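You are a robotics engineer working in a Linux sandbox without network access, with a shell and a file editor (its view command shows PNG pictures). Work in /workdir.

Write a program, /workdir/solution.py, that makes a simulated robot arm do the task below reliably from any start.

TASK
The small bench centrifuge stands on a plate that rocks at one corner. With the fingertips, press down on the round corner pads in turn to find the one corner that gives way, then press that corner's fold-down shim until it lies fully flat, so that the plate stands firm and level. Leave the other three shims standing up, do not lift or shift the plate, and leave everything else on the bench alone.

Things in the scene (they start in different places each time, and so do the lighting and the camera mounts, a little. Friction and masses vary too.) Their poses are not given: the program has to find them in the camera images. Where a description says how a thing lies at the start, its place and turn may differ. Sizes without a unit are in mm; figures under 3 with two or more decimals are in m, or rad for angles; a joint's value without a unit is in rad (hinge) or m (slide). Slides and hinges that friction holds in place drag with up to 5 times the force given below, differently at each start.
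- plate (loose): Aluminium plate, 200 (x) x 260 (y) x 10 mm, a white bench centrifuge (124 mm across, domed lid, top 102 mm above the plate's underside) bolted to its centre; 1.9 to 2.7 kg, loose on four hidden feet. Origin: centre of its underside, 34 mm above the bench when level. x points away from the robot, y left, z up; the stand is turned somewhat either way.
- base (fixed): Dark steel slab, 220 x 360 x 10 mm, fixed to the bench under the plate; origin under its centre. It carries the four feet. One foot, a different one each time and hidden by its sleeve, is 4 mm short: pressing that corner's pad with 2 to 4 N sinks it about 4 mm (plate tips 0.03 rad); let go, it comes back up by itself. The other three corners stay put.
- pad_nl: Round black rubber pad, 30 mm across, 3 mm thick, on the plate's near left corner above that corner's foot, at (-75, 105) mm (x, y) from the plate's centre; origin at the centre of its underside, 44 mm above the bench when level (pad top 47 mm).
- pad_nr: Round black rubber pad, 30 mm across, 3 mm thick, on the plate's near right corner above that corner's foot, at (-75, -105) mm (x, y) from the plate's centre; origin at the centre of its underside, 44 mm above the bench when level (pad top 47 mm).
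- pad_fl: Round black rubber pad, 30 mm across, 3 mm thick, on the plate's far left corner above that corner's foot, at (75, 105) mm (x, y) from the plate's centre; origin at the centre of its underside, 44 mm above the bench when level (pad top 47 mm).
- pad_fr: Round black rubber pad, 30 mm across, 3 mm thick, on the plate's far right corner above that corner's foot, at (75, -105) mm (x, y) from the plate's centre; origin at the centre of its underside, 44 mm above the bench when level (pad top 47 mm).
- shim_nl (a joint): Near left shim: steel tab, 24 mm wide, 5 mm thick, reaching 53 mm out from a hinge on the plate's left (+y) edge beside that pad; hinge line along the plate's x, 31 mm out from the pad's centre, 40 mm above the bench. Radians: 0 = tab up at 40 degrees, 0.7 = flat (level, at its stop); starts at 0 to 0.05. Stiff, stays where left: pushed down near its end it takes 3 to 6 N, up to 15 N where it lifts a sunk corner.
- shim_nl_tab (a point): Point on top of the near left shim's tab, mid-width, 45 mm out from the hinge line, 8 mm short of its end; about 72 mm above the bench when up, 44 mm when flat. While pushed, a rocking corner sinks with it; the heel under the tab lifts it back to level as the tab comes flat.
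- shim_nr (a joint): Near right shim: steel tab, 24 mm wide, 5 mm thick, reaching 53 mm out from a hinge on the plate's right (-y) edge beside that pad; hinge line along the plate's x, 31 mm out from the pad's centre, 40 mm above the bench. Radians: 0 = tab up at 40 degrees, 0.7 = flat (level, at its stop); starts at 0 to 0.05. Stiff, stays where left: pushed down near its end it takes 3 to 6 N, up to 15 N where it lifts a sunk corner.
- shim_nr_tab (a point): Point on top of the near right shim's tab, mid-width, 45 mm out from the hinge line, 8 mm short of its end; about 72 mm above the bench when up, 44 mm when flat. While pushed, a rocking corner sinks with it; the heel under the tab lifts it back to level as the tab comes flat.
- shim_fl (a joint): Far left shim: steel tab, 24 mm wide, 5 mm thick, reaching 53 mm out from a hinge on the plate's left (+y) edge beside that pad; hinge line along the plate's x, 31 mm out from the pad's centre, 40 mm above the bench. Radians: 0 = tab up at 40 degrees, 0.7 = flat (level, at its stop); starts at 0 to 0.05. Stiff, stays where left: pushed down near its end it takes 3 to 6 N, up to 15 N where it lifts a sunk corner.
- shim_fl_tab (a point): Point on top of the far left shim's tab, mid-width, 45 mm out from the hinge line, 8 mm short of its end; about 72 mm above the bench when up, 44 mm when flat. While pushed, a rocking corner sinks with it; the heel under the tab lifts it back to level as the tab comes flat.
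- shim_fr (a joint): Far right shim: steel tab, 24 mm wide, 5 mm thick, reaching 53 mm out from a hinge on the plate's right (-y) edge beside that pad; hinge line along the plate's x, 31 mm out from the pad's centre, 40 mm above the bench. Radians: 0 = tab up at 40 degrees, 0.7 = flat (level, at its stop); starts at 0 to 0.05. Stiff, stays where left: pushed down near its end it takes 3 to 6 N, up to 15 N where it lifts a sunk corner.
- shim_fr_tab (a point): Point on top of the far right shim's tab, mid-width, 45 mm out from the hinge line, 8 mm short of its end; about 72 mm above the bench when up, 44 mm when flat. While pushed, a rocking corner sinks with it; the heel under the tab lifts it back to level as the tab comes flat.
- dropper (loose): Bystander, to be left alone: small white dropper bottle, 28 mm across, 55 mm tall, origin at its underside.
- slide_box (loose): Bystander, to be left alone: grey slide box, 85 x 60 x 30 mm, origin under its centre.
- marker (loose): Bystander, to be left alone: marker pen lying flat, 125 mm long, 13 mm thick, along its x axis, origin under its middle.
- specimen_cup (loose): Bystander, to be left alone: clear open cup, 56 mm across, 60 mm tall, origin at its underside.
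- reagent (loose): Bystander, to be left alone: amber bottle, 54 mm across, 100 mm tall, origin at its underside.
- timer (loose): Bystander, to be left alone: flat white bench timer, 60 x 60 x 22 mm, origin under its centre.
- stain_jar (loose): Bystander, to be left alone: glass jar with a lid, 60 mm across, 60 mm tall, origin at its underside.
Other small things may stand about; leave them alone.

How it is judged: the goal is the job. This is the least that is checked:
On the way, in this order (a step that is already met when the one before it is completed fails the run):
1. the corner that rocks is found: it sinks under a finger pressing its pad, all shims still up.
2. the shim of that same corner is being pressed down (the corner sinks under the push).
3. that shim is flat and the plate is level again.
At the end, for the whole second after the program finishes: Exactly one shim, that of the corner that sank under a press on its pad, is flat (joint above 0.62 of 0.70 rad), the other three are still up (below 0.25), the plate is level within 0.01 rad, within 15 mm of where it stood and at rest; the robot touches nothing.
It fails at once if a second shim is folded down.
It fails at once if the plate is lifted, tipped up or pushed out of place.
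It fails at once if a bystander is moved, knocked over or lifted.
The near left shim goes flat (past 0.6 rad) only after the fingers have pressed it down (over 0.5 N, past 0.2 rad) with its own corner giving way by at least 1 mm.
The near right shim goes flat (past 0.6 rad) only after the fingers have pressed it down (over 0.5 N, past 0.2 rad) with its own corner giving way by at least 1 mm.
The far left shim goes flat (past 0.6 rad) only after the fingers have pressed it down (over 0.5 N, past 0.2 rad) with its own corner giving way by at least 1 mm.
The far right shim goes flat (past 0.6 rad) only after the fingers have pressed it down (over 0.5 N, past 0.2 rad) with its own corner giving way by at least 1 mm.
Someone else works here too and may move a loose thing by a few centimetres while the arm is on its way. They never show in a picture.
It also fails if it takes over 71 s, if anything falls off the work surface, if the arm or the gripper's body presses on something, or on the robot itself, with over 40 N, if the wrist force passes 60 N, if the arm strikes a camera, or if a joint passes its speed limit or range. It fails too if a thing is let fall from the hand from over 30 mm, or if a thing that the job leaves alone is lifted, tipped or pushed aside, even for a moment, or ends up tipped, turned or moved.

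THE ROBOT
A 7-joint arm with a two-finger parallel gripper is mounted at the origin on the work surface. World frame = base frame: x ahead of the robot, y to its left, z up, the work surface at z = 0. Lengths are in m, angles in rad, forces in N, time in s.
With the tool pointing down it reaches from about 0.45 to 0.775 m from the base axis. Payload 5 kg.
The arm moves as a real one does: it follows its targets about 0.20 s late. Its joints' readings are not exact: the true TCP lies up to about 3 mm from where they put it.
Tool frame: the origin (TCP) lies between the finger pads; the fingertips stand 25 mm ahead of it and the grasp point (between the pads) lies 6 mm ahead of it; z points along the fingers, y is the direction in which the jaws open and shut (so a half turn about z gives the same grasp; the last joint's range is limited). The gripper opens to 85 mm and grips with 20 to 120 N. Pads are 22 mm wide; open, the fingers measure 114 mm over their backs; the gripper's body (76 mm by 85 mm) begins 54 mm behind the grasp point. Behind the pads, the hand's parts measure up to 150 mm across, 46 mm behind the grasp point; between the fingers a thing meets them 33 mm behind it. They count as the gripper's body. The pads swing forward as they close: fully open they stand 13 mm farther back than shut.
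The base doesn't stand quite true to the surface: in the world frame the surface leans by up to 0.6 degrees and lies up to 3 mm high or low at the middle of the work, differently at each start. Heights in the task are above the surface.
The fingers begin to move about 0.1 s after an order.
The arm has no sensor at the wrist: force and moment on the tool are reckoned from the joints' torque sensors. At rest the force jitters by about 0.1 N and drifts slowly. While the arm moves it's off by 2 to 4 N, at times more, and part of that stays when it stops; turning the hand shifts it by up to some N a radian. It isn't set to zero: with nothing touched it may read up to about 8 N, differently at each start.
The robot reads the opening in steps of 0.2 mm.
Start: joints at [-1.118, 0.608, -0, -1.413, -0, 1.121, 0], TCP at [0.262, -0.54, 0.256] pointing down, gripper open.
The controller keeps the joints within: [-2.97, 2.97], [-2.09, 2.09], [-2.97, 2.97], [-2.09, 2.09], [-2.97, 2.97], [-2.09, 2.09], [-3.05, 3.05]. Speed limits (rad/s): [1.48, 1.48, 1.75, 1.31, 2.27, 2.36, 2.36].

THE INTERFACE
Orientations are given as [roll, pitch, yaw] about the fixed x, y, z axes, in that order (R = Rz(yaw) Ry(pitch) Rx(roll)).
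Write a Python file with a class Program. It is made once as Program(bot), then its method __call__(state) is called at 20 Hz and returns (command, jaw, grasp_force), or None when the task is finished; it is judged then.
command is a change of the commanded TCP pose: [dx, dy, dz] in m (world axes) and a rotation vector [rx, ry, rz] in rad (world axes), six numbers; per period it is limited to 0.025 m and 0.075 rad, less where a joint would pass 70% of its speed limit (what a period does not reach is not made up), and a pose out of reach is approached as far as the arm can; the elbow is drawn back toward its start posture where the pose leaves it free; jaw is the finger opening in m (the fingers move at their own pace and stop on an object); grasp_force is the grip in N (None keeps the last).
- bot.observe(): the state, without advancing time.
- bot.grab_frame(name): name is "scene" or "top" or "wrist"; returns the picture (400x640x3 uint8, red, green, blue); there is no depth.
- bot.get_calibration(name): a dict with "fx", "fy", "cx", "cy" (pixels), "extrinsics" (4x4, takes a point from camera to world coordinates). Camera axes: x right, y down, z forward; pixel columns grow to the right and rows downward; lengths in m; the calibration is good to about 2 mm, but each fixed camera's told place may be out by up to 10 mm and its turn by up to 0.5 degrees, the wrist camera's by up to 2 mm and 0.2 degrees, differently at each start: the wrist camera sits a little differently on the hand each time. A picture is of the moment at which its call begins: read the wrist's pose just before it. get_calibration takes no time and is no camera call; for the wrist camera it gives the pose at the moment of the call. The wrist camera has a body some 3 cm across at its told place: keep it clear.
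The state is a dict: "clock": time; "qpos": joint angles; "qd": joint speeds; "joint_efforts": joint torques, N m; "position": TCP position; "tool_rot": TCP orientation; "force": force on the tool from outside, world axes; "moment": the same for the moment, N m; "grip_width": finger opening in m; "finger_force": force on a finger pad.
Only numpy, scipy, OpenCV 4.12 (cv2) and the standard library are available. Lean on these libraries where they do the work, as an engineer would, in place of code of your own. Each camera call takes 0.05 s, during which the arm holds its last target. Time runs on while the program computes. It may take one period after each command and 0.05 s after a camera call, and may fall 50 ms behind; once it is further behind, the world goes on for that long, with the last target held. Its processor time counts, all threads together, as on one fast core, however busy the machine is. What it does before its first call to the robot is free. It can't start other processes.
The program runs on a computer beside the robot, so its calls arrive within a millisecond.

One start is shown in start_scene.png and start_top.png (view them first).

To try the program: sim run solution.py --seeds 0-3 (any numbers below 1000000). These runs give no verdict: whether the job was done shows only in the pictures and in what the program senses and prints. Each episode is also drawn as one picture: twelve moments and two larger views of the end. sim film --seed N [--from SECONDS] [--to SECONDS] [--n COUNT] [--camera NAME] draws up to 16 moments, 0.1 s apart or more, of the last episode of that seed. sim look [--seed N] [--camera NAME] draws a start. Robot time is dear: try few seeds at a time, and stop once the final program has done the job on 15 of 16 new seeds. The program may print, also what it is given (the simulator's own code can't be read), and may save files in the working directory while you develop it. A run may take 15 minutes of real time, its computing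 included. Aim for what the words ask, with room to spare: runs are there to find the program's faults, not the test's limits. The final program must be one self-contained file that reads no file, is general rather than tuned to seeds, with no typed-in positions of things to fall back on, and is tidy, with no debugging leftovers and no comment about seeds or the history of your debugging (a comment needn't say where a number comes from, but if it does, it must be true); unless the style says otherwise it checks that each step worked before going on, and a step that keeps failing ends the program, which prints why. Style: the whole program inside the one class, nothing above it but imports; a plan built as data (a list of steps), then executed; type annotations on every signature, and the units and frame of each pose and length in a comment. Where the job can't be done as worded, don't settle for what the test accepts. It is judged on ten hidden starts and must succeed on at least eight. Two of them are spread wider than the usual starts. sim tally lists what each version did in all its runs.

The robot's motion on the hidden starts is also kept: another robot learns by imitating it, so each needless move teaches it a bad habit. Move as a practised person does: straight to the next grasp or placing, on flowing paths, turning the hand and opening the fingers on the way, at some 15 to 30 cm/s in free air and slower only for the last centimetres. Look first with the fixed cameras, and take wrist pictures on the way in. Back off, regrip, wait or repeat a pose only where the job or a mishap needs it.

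View /workdir/start_scene.png

View /workdir/start_top.png

```bash
cd /workdir; ls -la; sim --help; sim run --help; sim look --help; sim film --help; nproc; python3 -V
```

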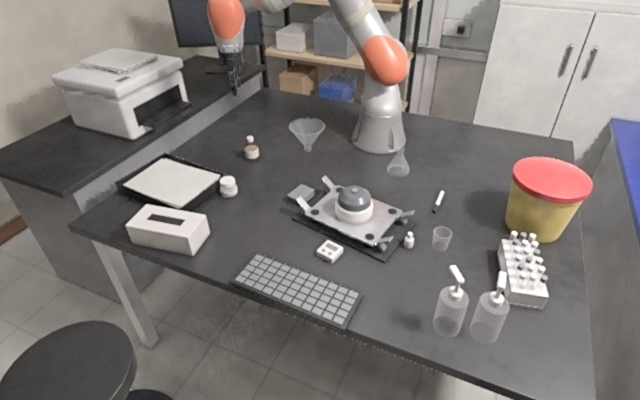

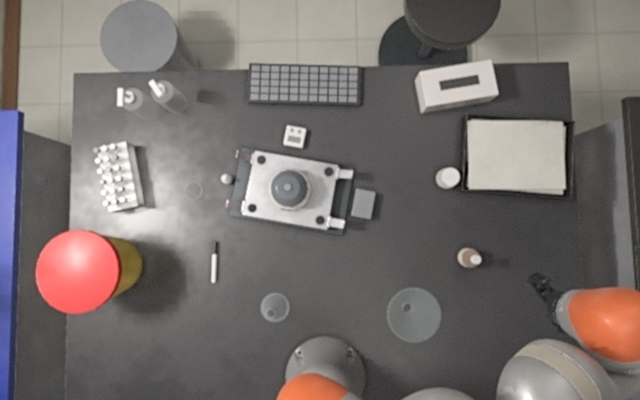

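```text
total 672
drwxr-xr-x  3 agent agent   4096 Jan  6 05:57 .
drwxr-xr-x 23 root  root    4096 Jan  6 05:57 ..
drwxr-xr-x  2 agent agent   4096 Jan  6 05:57 pics
-rw-r--r--  1 agent agent 340825 Jan  1  1970 start_scene.png
-rw-r--r--  1 agent agent 329538 Jan  1  1970 start_top.png
usage: sim [-h] {run,look,film,tally} ...

positional arguments:
  {run,look,film,tally}

options:
  -h, --help            show this help message and exit
usage: sim run [-h] [--seeds SEEDS] [--film] program

positional arguments:
  program

options:
  -h, --help     show this help message and exit
  --seeds SEEDS
  --film
usage: sim look [-h] [--seed SEED] [--camera CAMERA]

options:
  -h, --help       show this help message and exit
  --seed SEED
  --camera CAMERA
usage: sim film [-h] [--seed SEED] [--from START] [--to STOP] [--n N]
                [--camera CAMERA]

options:
  -h, --help       show this help message and exit
  --seed SEED
  --from START
  --to STOP
  --n N
  --camera CAMERA
4
Python 3.13.15
```

```bash
cd /workdir; mkdir -p d; cat > cap.py <<'E'
import numpy as np, cv2, pickle, glob
class Program:
    def __init__(s,bot):
        s.bot=bot
    def __call__(s,st):
        n=len(glob.glob('d/c*.pkl'))
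        D={'st':st}
        for c in('scene','top','wrist'):
            D[c]=(s.bot.get_calibration(c),s.bot.grab_frame(c))
        pickle.dump(D,open(f'd/c{n}.pkl','wb'))
        if n==0:
            np.set_printoptions(precision=4,suppress=True)
            print(st)
            for c in('scene','top','wrist'):print(D[c][0])
        return None
E
sim run cap.py --seeds 0-7; ls d pics; sim tally
```

```text
seed 0: ran (1.45 s)
  peaks (forces smoothed over 0.04 s; joint_speed as a share of its limit): {'wrist_N': 0.02, 'joint_speed': 0.0}
  printed:
    {'clock': 0.0, 'qpos': array([-1.118 ,  0.6078,  0.    , -1.4132,  0.    ,  1.1206,  0.    ]), 'qd': array([-0.0013, -0.001 , -0.0011, -0.0004,  0.0005,  0.0019,  0.0003]), 'joint_efforts': array([ -1.4657, -59.1574,  -1.6788,  24.7837,  -1.1202,  -0.1129,
             0.0628]), 'position': array([ 0.2625, -0.5395,  0.2563]), 'tool_rot': array([-3.1416, -0.    , -1.118 ]), 'force': array([ 1.8094,  1.1585, -1.7926]), 'moment': array([ 0.179 , -0.2239,  0.0358]), 'finger_force': 0.0, 'grip_width': 0.085312}
    {'fx': 404.42931336916035, 'fy': 404.42931336916035, 'cx': 323.72526424498034, 'cy': 192.93797558021046, 'extrinsics': array([[-0.432 ,  0.5522, -0.713 ,  1.531 ],
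           [ 0.9017,  0.2785, -0.3306,  0.4415],
           [ 0.016 , -0.7858, -0.6183,  0.9382],
           [ 0.    ,  0.    ,  0.    ,  1.    ]])}
    {'fx': 421.6203980282175, 'fy': 421.6203980282175, 'cx': 324.50616443807525, 'cy': 195.2580169771425, 'extrinsics': array([[-0.0102, -0.9964,  0.0838,  0.4465],
           [-0.9999,  0.0105,  0.0032, -0.0444],
           [-0.0041, -0.0838, -0.9965,  1.3088],
           [ 0.    ,  0.    ,  0.    ,  1.    ]])}
    {'fx': 313.1531005473516, 'fy': 313.1531005473516, 'cx': 319.7988632505872, 'cy': 198.6560990081043, 'extrinsics': array([[-0.8994, -0.4211, -0.1172,  0.2952],
           [-0.4371,  0.8657,  0.2439, -0.6006],
           [-0.0013,  0.2706, -0.9627,  0.3738],
           [ 0.    ,  0.    ,  0.    ,  1.    ]])}
seed 1: ran (1.45 s)
  peaks (forces smoothed over 0.04 s; joint_speed as a share of its limit): {'wrist_N': 0.02, 'joint_speed': 0.0}
  printed:
    {'clock': 0.0, 'qpos': array([-1.118 ,  0.6078,  0.    , -1.4132,  0.    ,  1.1206, -0.    ]), 'qd': array([-0.0011, -0.    ,  0.0017,  0.0009,  0.0008,  0.0004,  0.0007]), 'joint_efforts': array([  1.4931, -58.4544,   0.6396,  23.4817,  -0.4185,   0.3038,
            -0.0554]), 'position': array([ 0.2625, -0.5395,  0.2563]), 'tool_rot': array([-3.1416,  0.    , -1.118 ]), 'force': array([-0.4682, -2.7579, -0.5068]), 'moment': array([-0.0252,  0.0108, -0.0758]), 'finger_force': 0.0, 'grip_width': 0.085312}
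    {'fx': 404.42931336916035, 'fy': 404.42931336916035, 'cx': 323.72526424498034, 'cy': 192.93797558021046, 'extrinsics': array([[-0.4117,  0.5454, -0.7301,  1.5427],
           [ 0.9113,  0.2566, -0.3222,  0.427 ],
           [ 0.0116, -0.7979, -0.6027,  0.8822],
           [ 0.    ,  0.    ,  0.    ,  1.    ]])}
    {'fx': 421.6203980282175, 'fy': 421.6203980282175, 'cx': 324.50616443807525, 'cy': 195.2580169771425, 'extrinsics': array([[-0.02  , -0.9962,  0.085 ,  0.4348],
           [-0.9998,  0.0204,  0.0031, -0.0243],
           [-0.0048, -0.0849, -0.9964,  1.3249],
           [ 0.    ,  0.    ,  0.    ,  1.    ]])}
    {'fx': 313.1531005473516, 'fy': 313.1531005473516, 'cx': 319.7988632505872, 'cy': 198.6560990081043, 'extrinsics': array([[-0.8994, -0.4211, -0.1172,  0.2952],
           [-0.4371,  0.8657,  0.2439, -0.6006],
           [-0.0013,  0.2706, -0.9627,  0.3738],
           [ 0.    ,  0.    ,  0.    ,  1.    ]])}
seed 2: ran (1.45 s)
  peaks (forces smoothed over 0.04 s; joint_speed as a share of its limit): {'wrist_N': 0.03, 'joint_speed': 0.0}
  printed:
    {'clock': 0.0, 'qpos': array([-1.118 ,  0.6078,  0.    , -1.4132, -0.    ,  1.1206,  0.    ]), 'qd': array([ 0.0009,  0.0004,  0.0006, -0.001 ,  0.0006,  0.0008,  0.    ]), 'joint_efforts': array([ -0.2532, -59.1522,  -0.643 ,  24.7931,  -0.7902,  -0.0315,
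            -0.0305]), 'position': array([ 0.2625, -0.5395,  0.2563]), 'tool_rot': array([ 3.1416,  0.    , -1.118 ]), 'force': array([-0.156 ,  0.3085, -1.9784]), 'moment': array([ 0.0425, -0.1433, -0.029 ]), 'finger_force': 0.0, 'grip_width': 0.085312}
    {'fx': 404.42931336916035, 'fy': 404.42931336916035, 'cx': 323.72526424498034, 'cy': 192.93797558021046, 'extrinsics': array([[-0.4289,  0.5593, -0.7093,  1.5473],
           [ 0.9033,  0.2565, -0.3439,  0.4498],
           [-0.0105, -0.7883, -0.6153,  0.9194],
           [ 0.    ,  0.    ,  0.    ,  1.    ]])}
    {'fx': 421.6203980282175, 'fy': 421.6203980282175, 'cx': 324.50616443807525, 'cy': 195.2580169771425, 'extrinsics': array([[ 0.0139, -0.9956,  0.0928,  0.4364],
           [-0.9998, -0.0153, -0.0148, -0.0193],
           [ 0.0162, -0.0926, -0.9956,  1.3332],
           [ 0.    ,  0.    ,  0.    ,  1.    ]])}
    {'fx': 313.1531005473516, 'fy': 313.1531005473516, 'cx': 319.7988632505872, 'cy': 198.6560990081043, 'extrinsics': array([[-0.8994, -0.4211, -0.1172,  0.2952],
           [-0.4371,  0.8657,  0.2439, -0.6006],
           [-0.0013,  0.2706, -0.9627,  0.3738],
           [ 0.    ,  0.    ,  0.    ,  1.    ]])}
seed 3: ran (1.45 s)
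  peaks (forces smoothed over 0.04 s; joint_speed as a share of its limit): {'wrist_N': 0.04, 'joint_speed': 0.0}
  printed:
    {'clock': 0.0, 'qpos': array([-1.118 ,  0.6078, -0.    , -1.4132,  0.    ,  1.1206,  0.    ]), 'qd': array([-0.    ,  0.0008, -0.0003, -0.0007, -0.0003, -0.0014,  0.    ]), 'joint_efforts': array([ -1.4872, -56.8242,  -1.4767,  23.1727,  -0.8591,   0.0104,
             0.0816]), 'position': array([ 0.2625, -0.5395,  0.2563]), 'tool_rot': array([-3.1416,  0.    , -1.118 ]), 'force': array([1.0495, 1.0908, 2.2368]), 'moment': array([-0.0222, -0.0941,  0.0482]), 'finger_force': 0.0, 'grip_width': 0.085312}
    {'fx': 404.42931336916035, 'fy': 404.42931336916035, 'cx': 323.72526424498034, 'cy': 192.93797558021046, 'extrinsics': array([[-0.4283,  0.5648, -0.7054,  1.5403],
           [ 0.9036,  0.2593, -0.341 ,  0.439 ],
           [-0.0097, -0.7834, -0.6214,  0.9254],
           [ 0.    ,  0.    ,  0.    ,  1.    ]])}
    {'fx': 421.6203980282175, 'fy': 421.6203980282175, 'cx': 324.50616443807525, 'cy': 195.2580169771425, 'extrinsics': array([[ 0.0236, -0.9972,  0.071 ,  0.4381],
           [-0.9997, -0.023 ,  0.0097, -0.0304],
           [-0.008 , -0.0712, -0.9974,  1.3306],
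           [ 0.    ,  0.    ,  0.    ,  1.    ]])}
    {'fx': 313.1531005473516, 'fy': 313.1531005473516, 'cx': 319.7988632505872, 'cy': 198.6560990081043, 'extrinsics': array([[-0.8994, -0.4211, -0.1172,  0.2952],
           [-0.4371,  0.8657,  0.2439, -0.6006],
           [-0.0013,  0.2706, -0.9627,  0.3738],
           [ 0.    ,  0.    ,  0.    ,  1.    ]])}
seed 4: ran (1.45 s)
  peaks (forces smoothed over 0.04 s; joint_speed as a share of its limit): {'wrist_N': 0.02, 'joint_speed': 0.0}
seed 5: ran (1.45 s)
  peaks (forces smoothed over 0.04 s; joint_speed as a share of its limit): {'wrist_N': 0.02, 'joint_speed': 0.0}
seed 6: ran (1.45 s)
  peaks (forces smoothed over 0.04 s; joint_speed as a share of its limit): {'wrist_N': 0.03, 'joint_speed': 0.0}
seed 7: ran (1.45 s)
  peaks (forces smoothed over 0.04 s; joint_speed as a share of its limit): {'wrist_N': 0.02, 'joint_speed': 0.0}
8 run
d:
c0.pkl
c1.pkl

pics:
version 1, cap.py: 8 runs, on seeds 0-7; peak wrist force 0 N, highest fall 0 mm, largest shift of a thing to be left alone 0 mm
The program as it stands hasn't run.
```

```bash
cd /workdir; ls pics d; python3 -c "
import pickle,cv2,numpy as np
for i in (0,1):
    D=pickle.load(open(f'd/c{i}.pkl','rb'))
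    t=D['top'][1][...,::-1];s=D['scene'][1][...,::-1];w=D['wrist'][1][...,::-1]
    a=cv2.resize(t[90:290,160:480],None,fx=3,fy=3,interpolation=cv2.INTER_CUBIC)
    b=cv2.resize(s[120:320,190:510],None,fx=3,fy=3,interpolation=cv2.INTER_CUBIC)
    cv2.imwrite(f'd/v{i}.png',np.vstack([np.hstack([a,b]),np.hstack([t,s,w])]))
"
```

View /workdir/d/v0.png

View /workdir/d/v1.png

```text
d:
c0.pkl
c1.pkl

pics:
```

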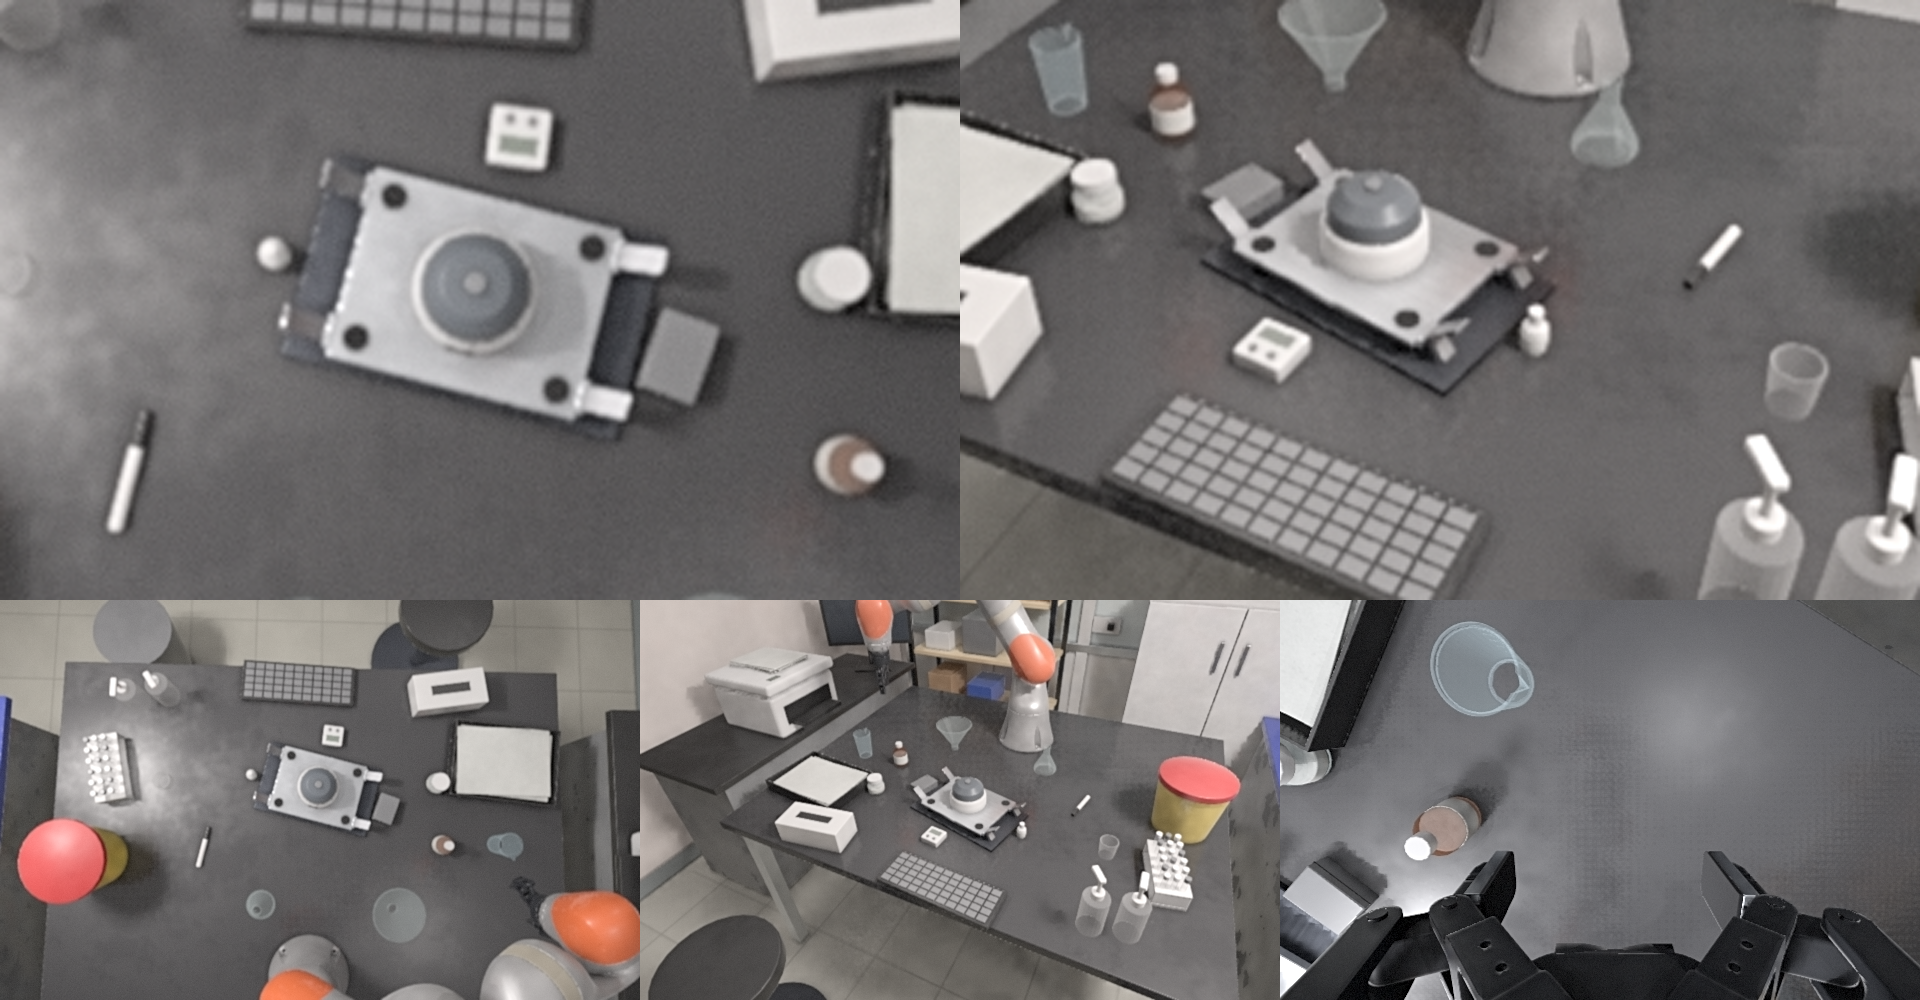

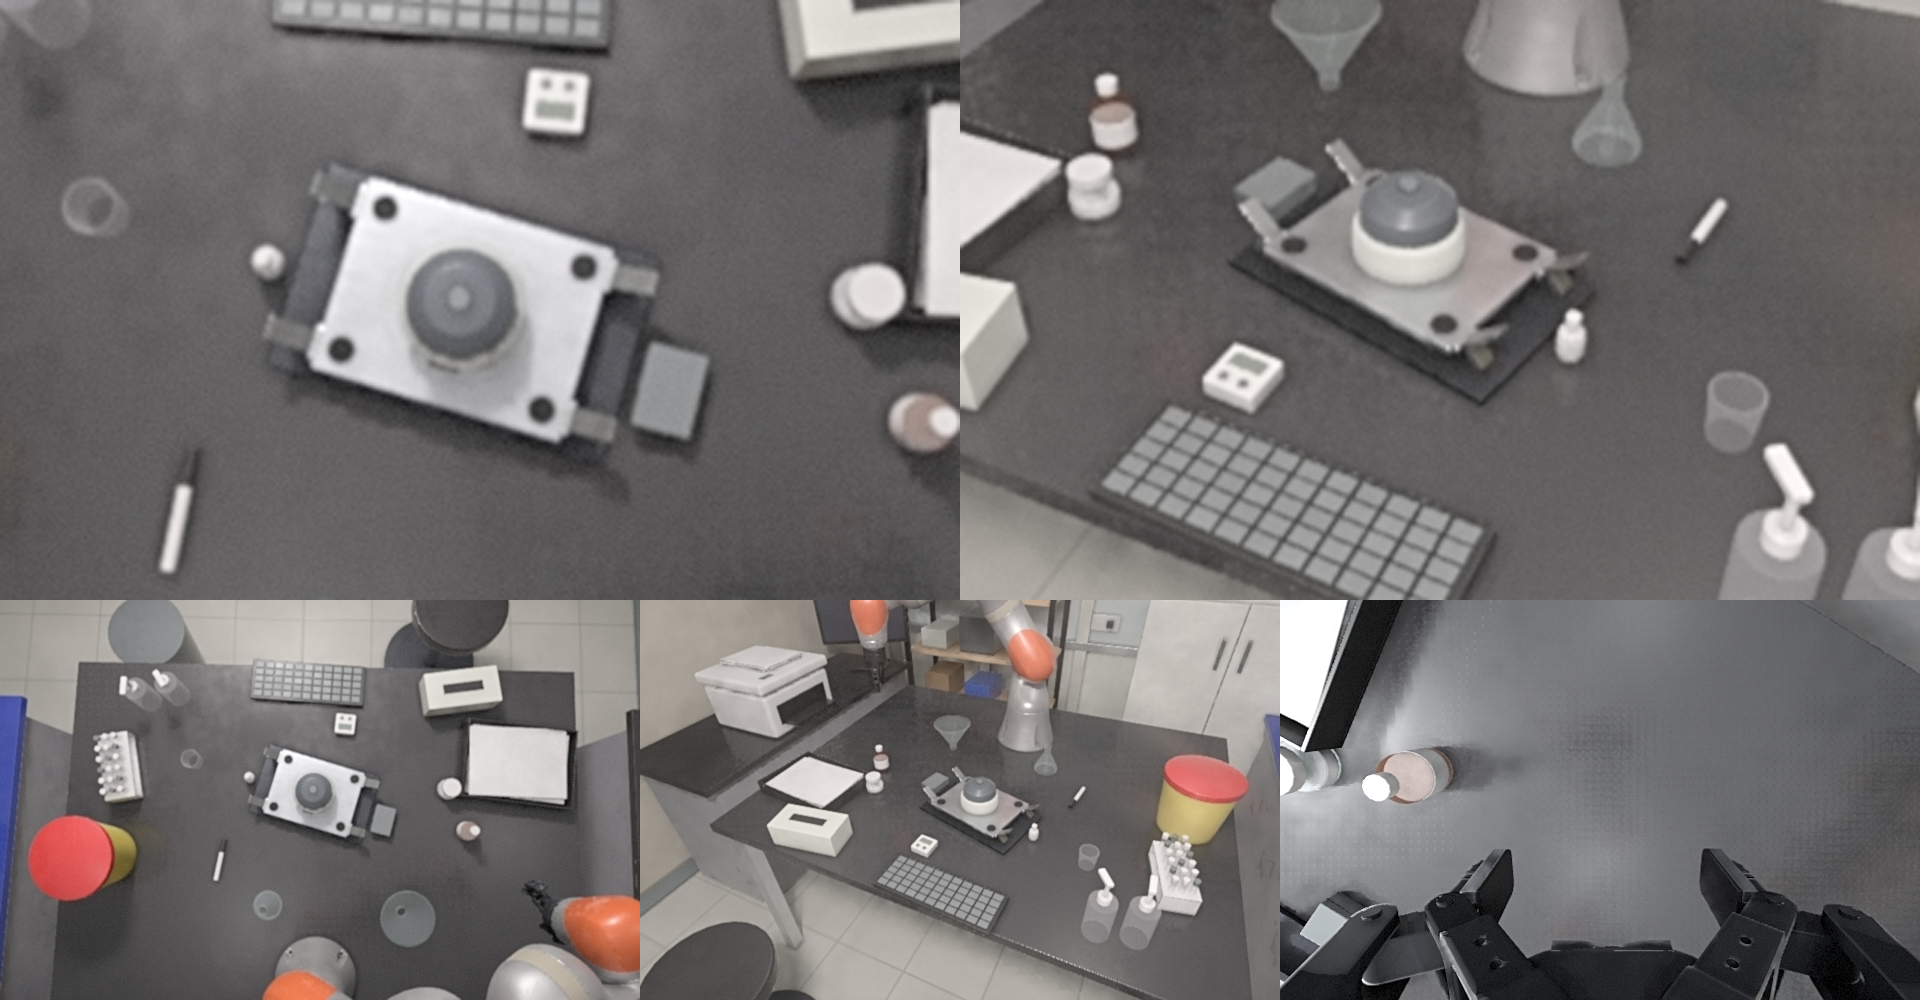

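```bash
cd /workdir; cat > ex.py <<'E'
import numpy as np, cv2, pickle, itertools
from scipy.spatial.transform import Rotation as Rot
PADS=np.array([[-.075,-.105],[.075,-.105],[.075,.105],[-.075,.105]])
def rz(a): return np.array([[np.cos(a),-np.sin(a)],[np.sin(a),np.cos(a)]])
def rectify(img,cal,x0,y0,res,n,m,z):
    K=np.array([[cal['fx'],0,cal['cx']],[0,cal['fy'],cal['cy']],[0,0,1]])
    W=np.linalg.inv(cal['extrinsics'])[:3]
    H=K@W@np.array([[res,0,x0],[0,res,y0],[0,0,z],[0,0,1]])
    return cv2.warpPerspective(cv2.cvtColor(img,cv2.COLOR_RGB2GRAY),H,(n,m),flags=cv2.INTER_LINEAR|cv2.WARP_INVERSE_MAP)
def discs(img,cal):
    res=.002;x0,y0=.25,-.45
    g=rectify(img,cal,x0,y0,res,350,450,.046).astype(np.float32)
    b=cv2.blur(g,(3,3))
    def ring(r):
        k=np.zeros((23,23),np.uint8);cv2.circle(k,(11,11),r,1);return k
    ins=cv2.dilate(b,ring(4));out=cv2.erode(b,ring(10))
    s=(out-ins)/(out+20)
    n,l,st,c=cv2.connectedComponentsWithStats((s>.2).astype(np.uint8))
    return c[1:]*res+[x0,y0]
def fit(P):
    best=(0,)
    for a,b in itertools.permutations(P,2):
        d=b-a
        if abs(np.hypot(*d)-.15)<.01 and d[0]>0:
            yaw=np.arctan2(d[1],d[0]);c=a-rz(yaw)@PADS[0]
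            Q=PADS@rz(yaw).T+c;D=np.linalg.norm(Q[:,None]-P[None],axis=2)
            if (D.min(1)<.015).all():
                M=P[D.argmin(1)];c=M.mean(0);M=M-c
                return c,np.arctan2((PADS[:,0]*M[:,1]-PADS[:,1]*M[:,0]).sum(),(PADS*M).sum())
class Program:
    def __init__(s,bot):
        s.bot=bot;s.g=s.run();s.log=[];s.pics=[];s.tag=''
    def __call__(s,st):
        s.st=st
        if not s.log: s.p=st['position'].copy();s.yaw=st['tool_rot'][2]
        s.log.append((s.tag,s.p.copy(),st))
        c=next(s.g,None)
        if c is None:
            pickle.dump((s.log,s.pics),open('d/e%d.pkl'%(abs(s.log[0][2]['force'][0])*1e4),'wb'));print('%d'%(abs(s.log[0][2]['force'][0])*1e4));return None
        return c,0.,None
    def pic(s,n):
        st=s.bot.observe();c=s.bot.get_calibration(n);i=s.bot.grab_frame(n);s.pics.append((s.tag,n,st,c,i));return i,c
    def step(s,p,yaw):
        c=np.r_[p-s.p,0,0,yaw-s.yaw];s.p=np.array(p);s.yaw=yaw;return c
    def move(s,p,yaw,v=.15,pics=0):
        p0,y0=s.p.copy(),s.yaw;n=max(6,int(np.linalg.norm(p-p0)/v*20*1.3))
        for i in range(1,n+1):
            u=.5-.5*np.cos(np.pi*i/n)
            if pics and i%pics==0:s.pic('wrist')
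            yield s.step(p0+(p-p0)*u,y0+(yaw-y0)*u)
    def wait(s,n):
        for i in range(n):yield np.zeros(6)
    def run(s):
        c,yaw=fit(discs(*s.pic('top')));s.pic('scene');print(c,yaw)
        Y=yaw-np.pi/2
        for k in range(4):
            xy=c+rz(yaw)@PADS[k]
            s.tag=f'go{k}'
            yield from s.move(np.r_[xy,.2],Y,pics=8)
            yield from s.wait(6)
            P=discs(*s.pic('wrist'));print(P,xy)
            if len(P):
                d=np.linalg.norm(P-xy,axis=1)
                if d.min()<.03: c=c+P[d.argmin()]-xy;xy=P[d.argmin()]
            yield from s.move(np.r_[xy,.087],Y,pics=6)
            s.tag=f'press{k}'
            yield from s.wait(6);s.pic('wrist')
            F=[]
            for i in range(150):
                F.append(s.st['force'][2])
                if i>12 and F[-1]-np.median(F[8:13])>9:break
                if i%10==0:s.pic('wrist')
                yield s.step(s.p-[0,0,.0003],Y)
            yield from s.wait(8);s.pic('wrist');s.pic('scene')
            for i in range(25): yield s.step(s.p+[0,0,.0004],Y)
            s.tag=f'up{k}'
            yield from s.move(np.r_[xy,.2],Y)
E
python3 -c "
from ex import *
for i in (0,1):
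    D=pickle.load(open(f'd/c{i}.pkl','rb'))
    for n in ('top','scene'):
        P=discs(D[n][1],D[n][0]);print(P,fit(P))
" && sim run ex.py --seeds 0-1
```

```text
[[ 0.629      -0.13742857]
 [ 0.483      -0.10257143]
 [ 0.6792      0.0672    ]
 [ 0.533       0.103     ]] (array([ 0.58105, -0.01745]), np.float64(-0.23879644334232603))
[[ 0.62781818 -0.12272727]
 [ 0.67457143  0.077     ]
 [ 0.53        0.113     ]] None
[[ 0.5988  -0.1052 ]
 [ 0.4548  -0.0668 ]
 [ 0.6532   0.0972 ]
 [ 0.50875  0.1355 ]] (array([0.5538875, 0.015175 ]), np.float64(-0.2610194523410648))
[[ 0.588 -0.098]
 [ 0.642  0.105]
 [ 0.496  0.144]] None
seed 0: ran (40.0 s)
  peaks (forces smoothed over 0.04 s; joint_speed as a share of its limit): {'wrist_N': 54.2, 'joint_speed': 0.43}
  printed:
    [ 0.53555714 -0.11615   ] -0.2735912241186361
    [[ 0.571      -0.241     ]
     [ 0.427      -0.20044444]] [ 0.4349766 -0.1969804]
    [[ 0.571      -0.241     ]
     [ 0.42684211 -0.19978947]] [ 0.57142102 -0.24097307]
    [[ 0.62844444 -0.039     ]
     [ 0.483       0.003     ]] [ 0.62774007 -0.03881057]
    [[ 0.62915789 -0.03978947]
     [ 0.48355556  0.001     ]] [0.48402343 0.00152862]
    18093
seed 1: ran (42.85 s)
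  peaks (forces smoothed over 0.04 s; joint_speed as a share of its limit): {'wrist_N': 50.38, 'joint_speed': 0.44}
  printed:
    [0.55033077 0.00297692] -0.31328983233723423
    [[ 0.595  -0.139 ]
     [ 0.4548 -0.0908]] [ 0.44662146 -0.07379793]
    [[ 0.59717647 -0.13776471]
     [ 0.455      -0.09      ]] [ 0.59749872 -0.1370285 ]
    [[0.6628 0.0612]
     [0.522  0.11  ]] [0.66189637 0.06201351]
    [[0.661      0.061     ]
     [0.52023529 0.10882353]] [0.52010128 0.1074285 ]
    4681
seed 0 drawn, picture: /workdir/pics/film_10_0.png
seed 1 drawn, picture: /workdir/pics/film_10_1.png
2 run
```

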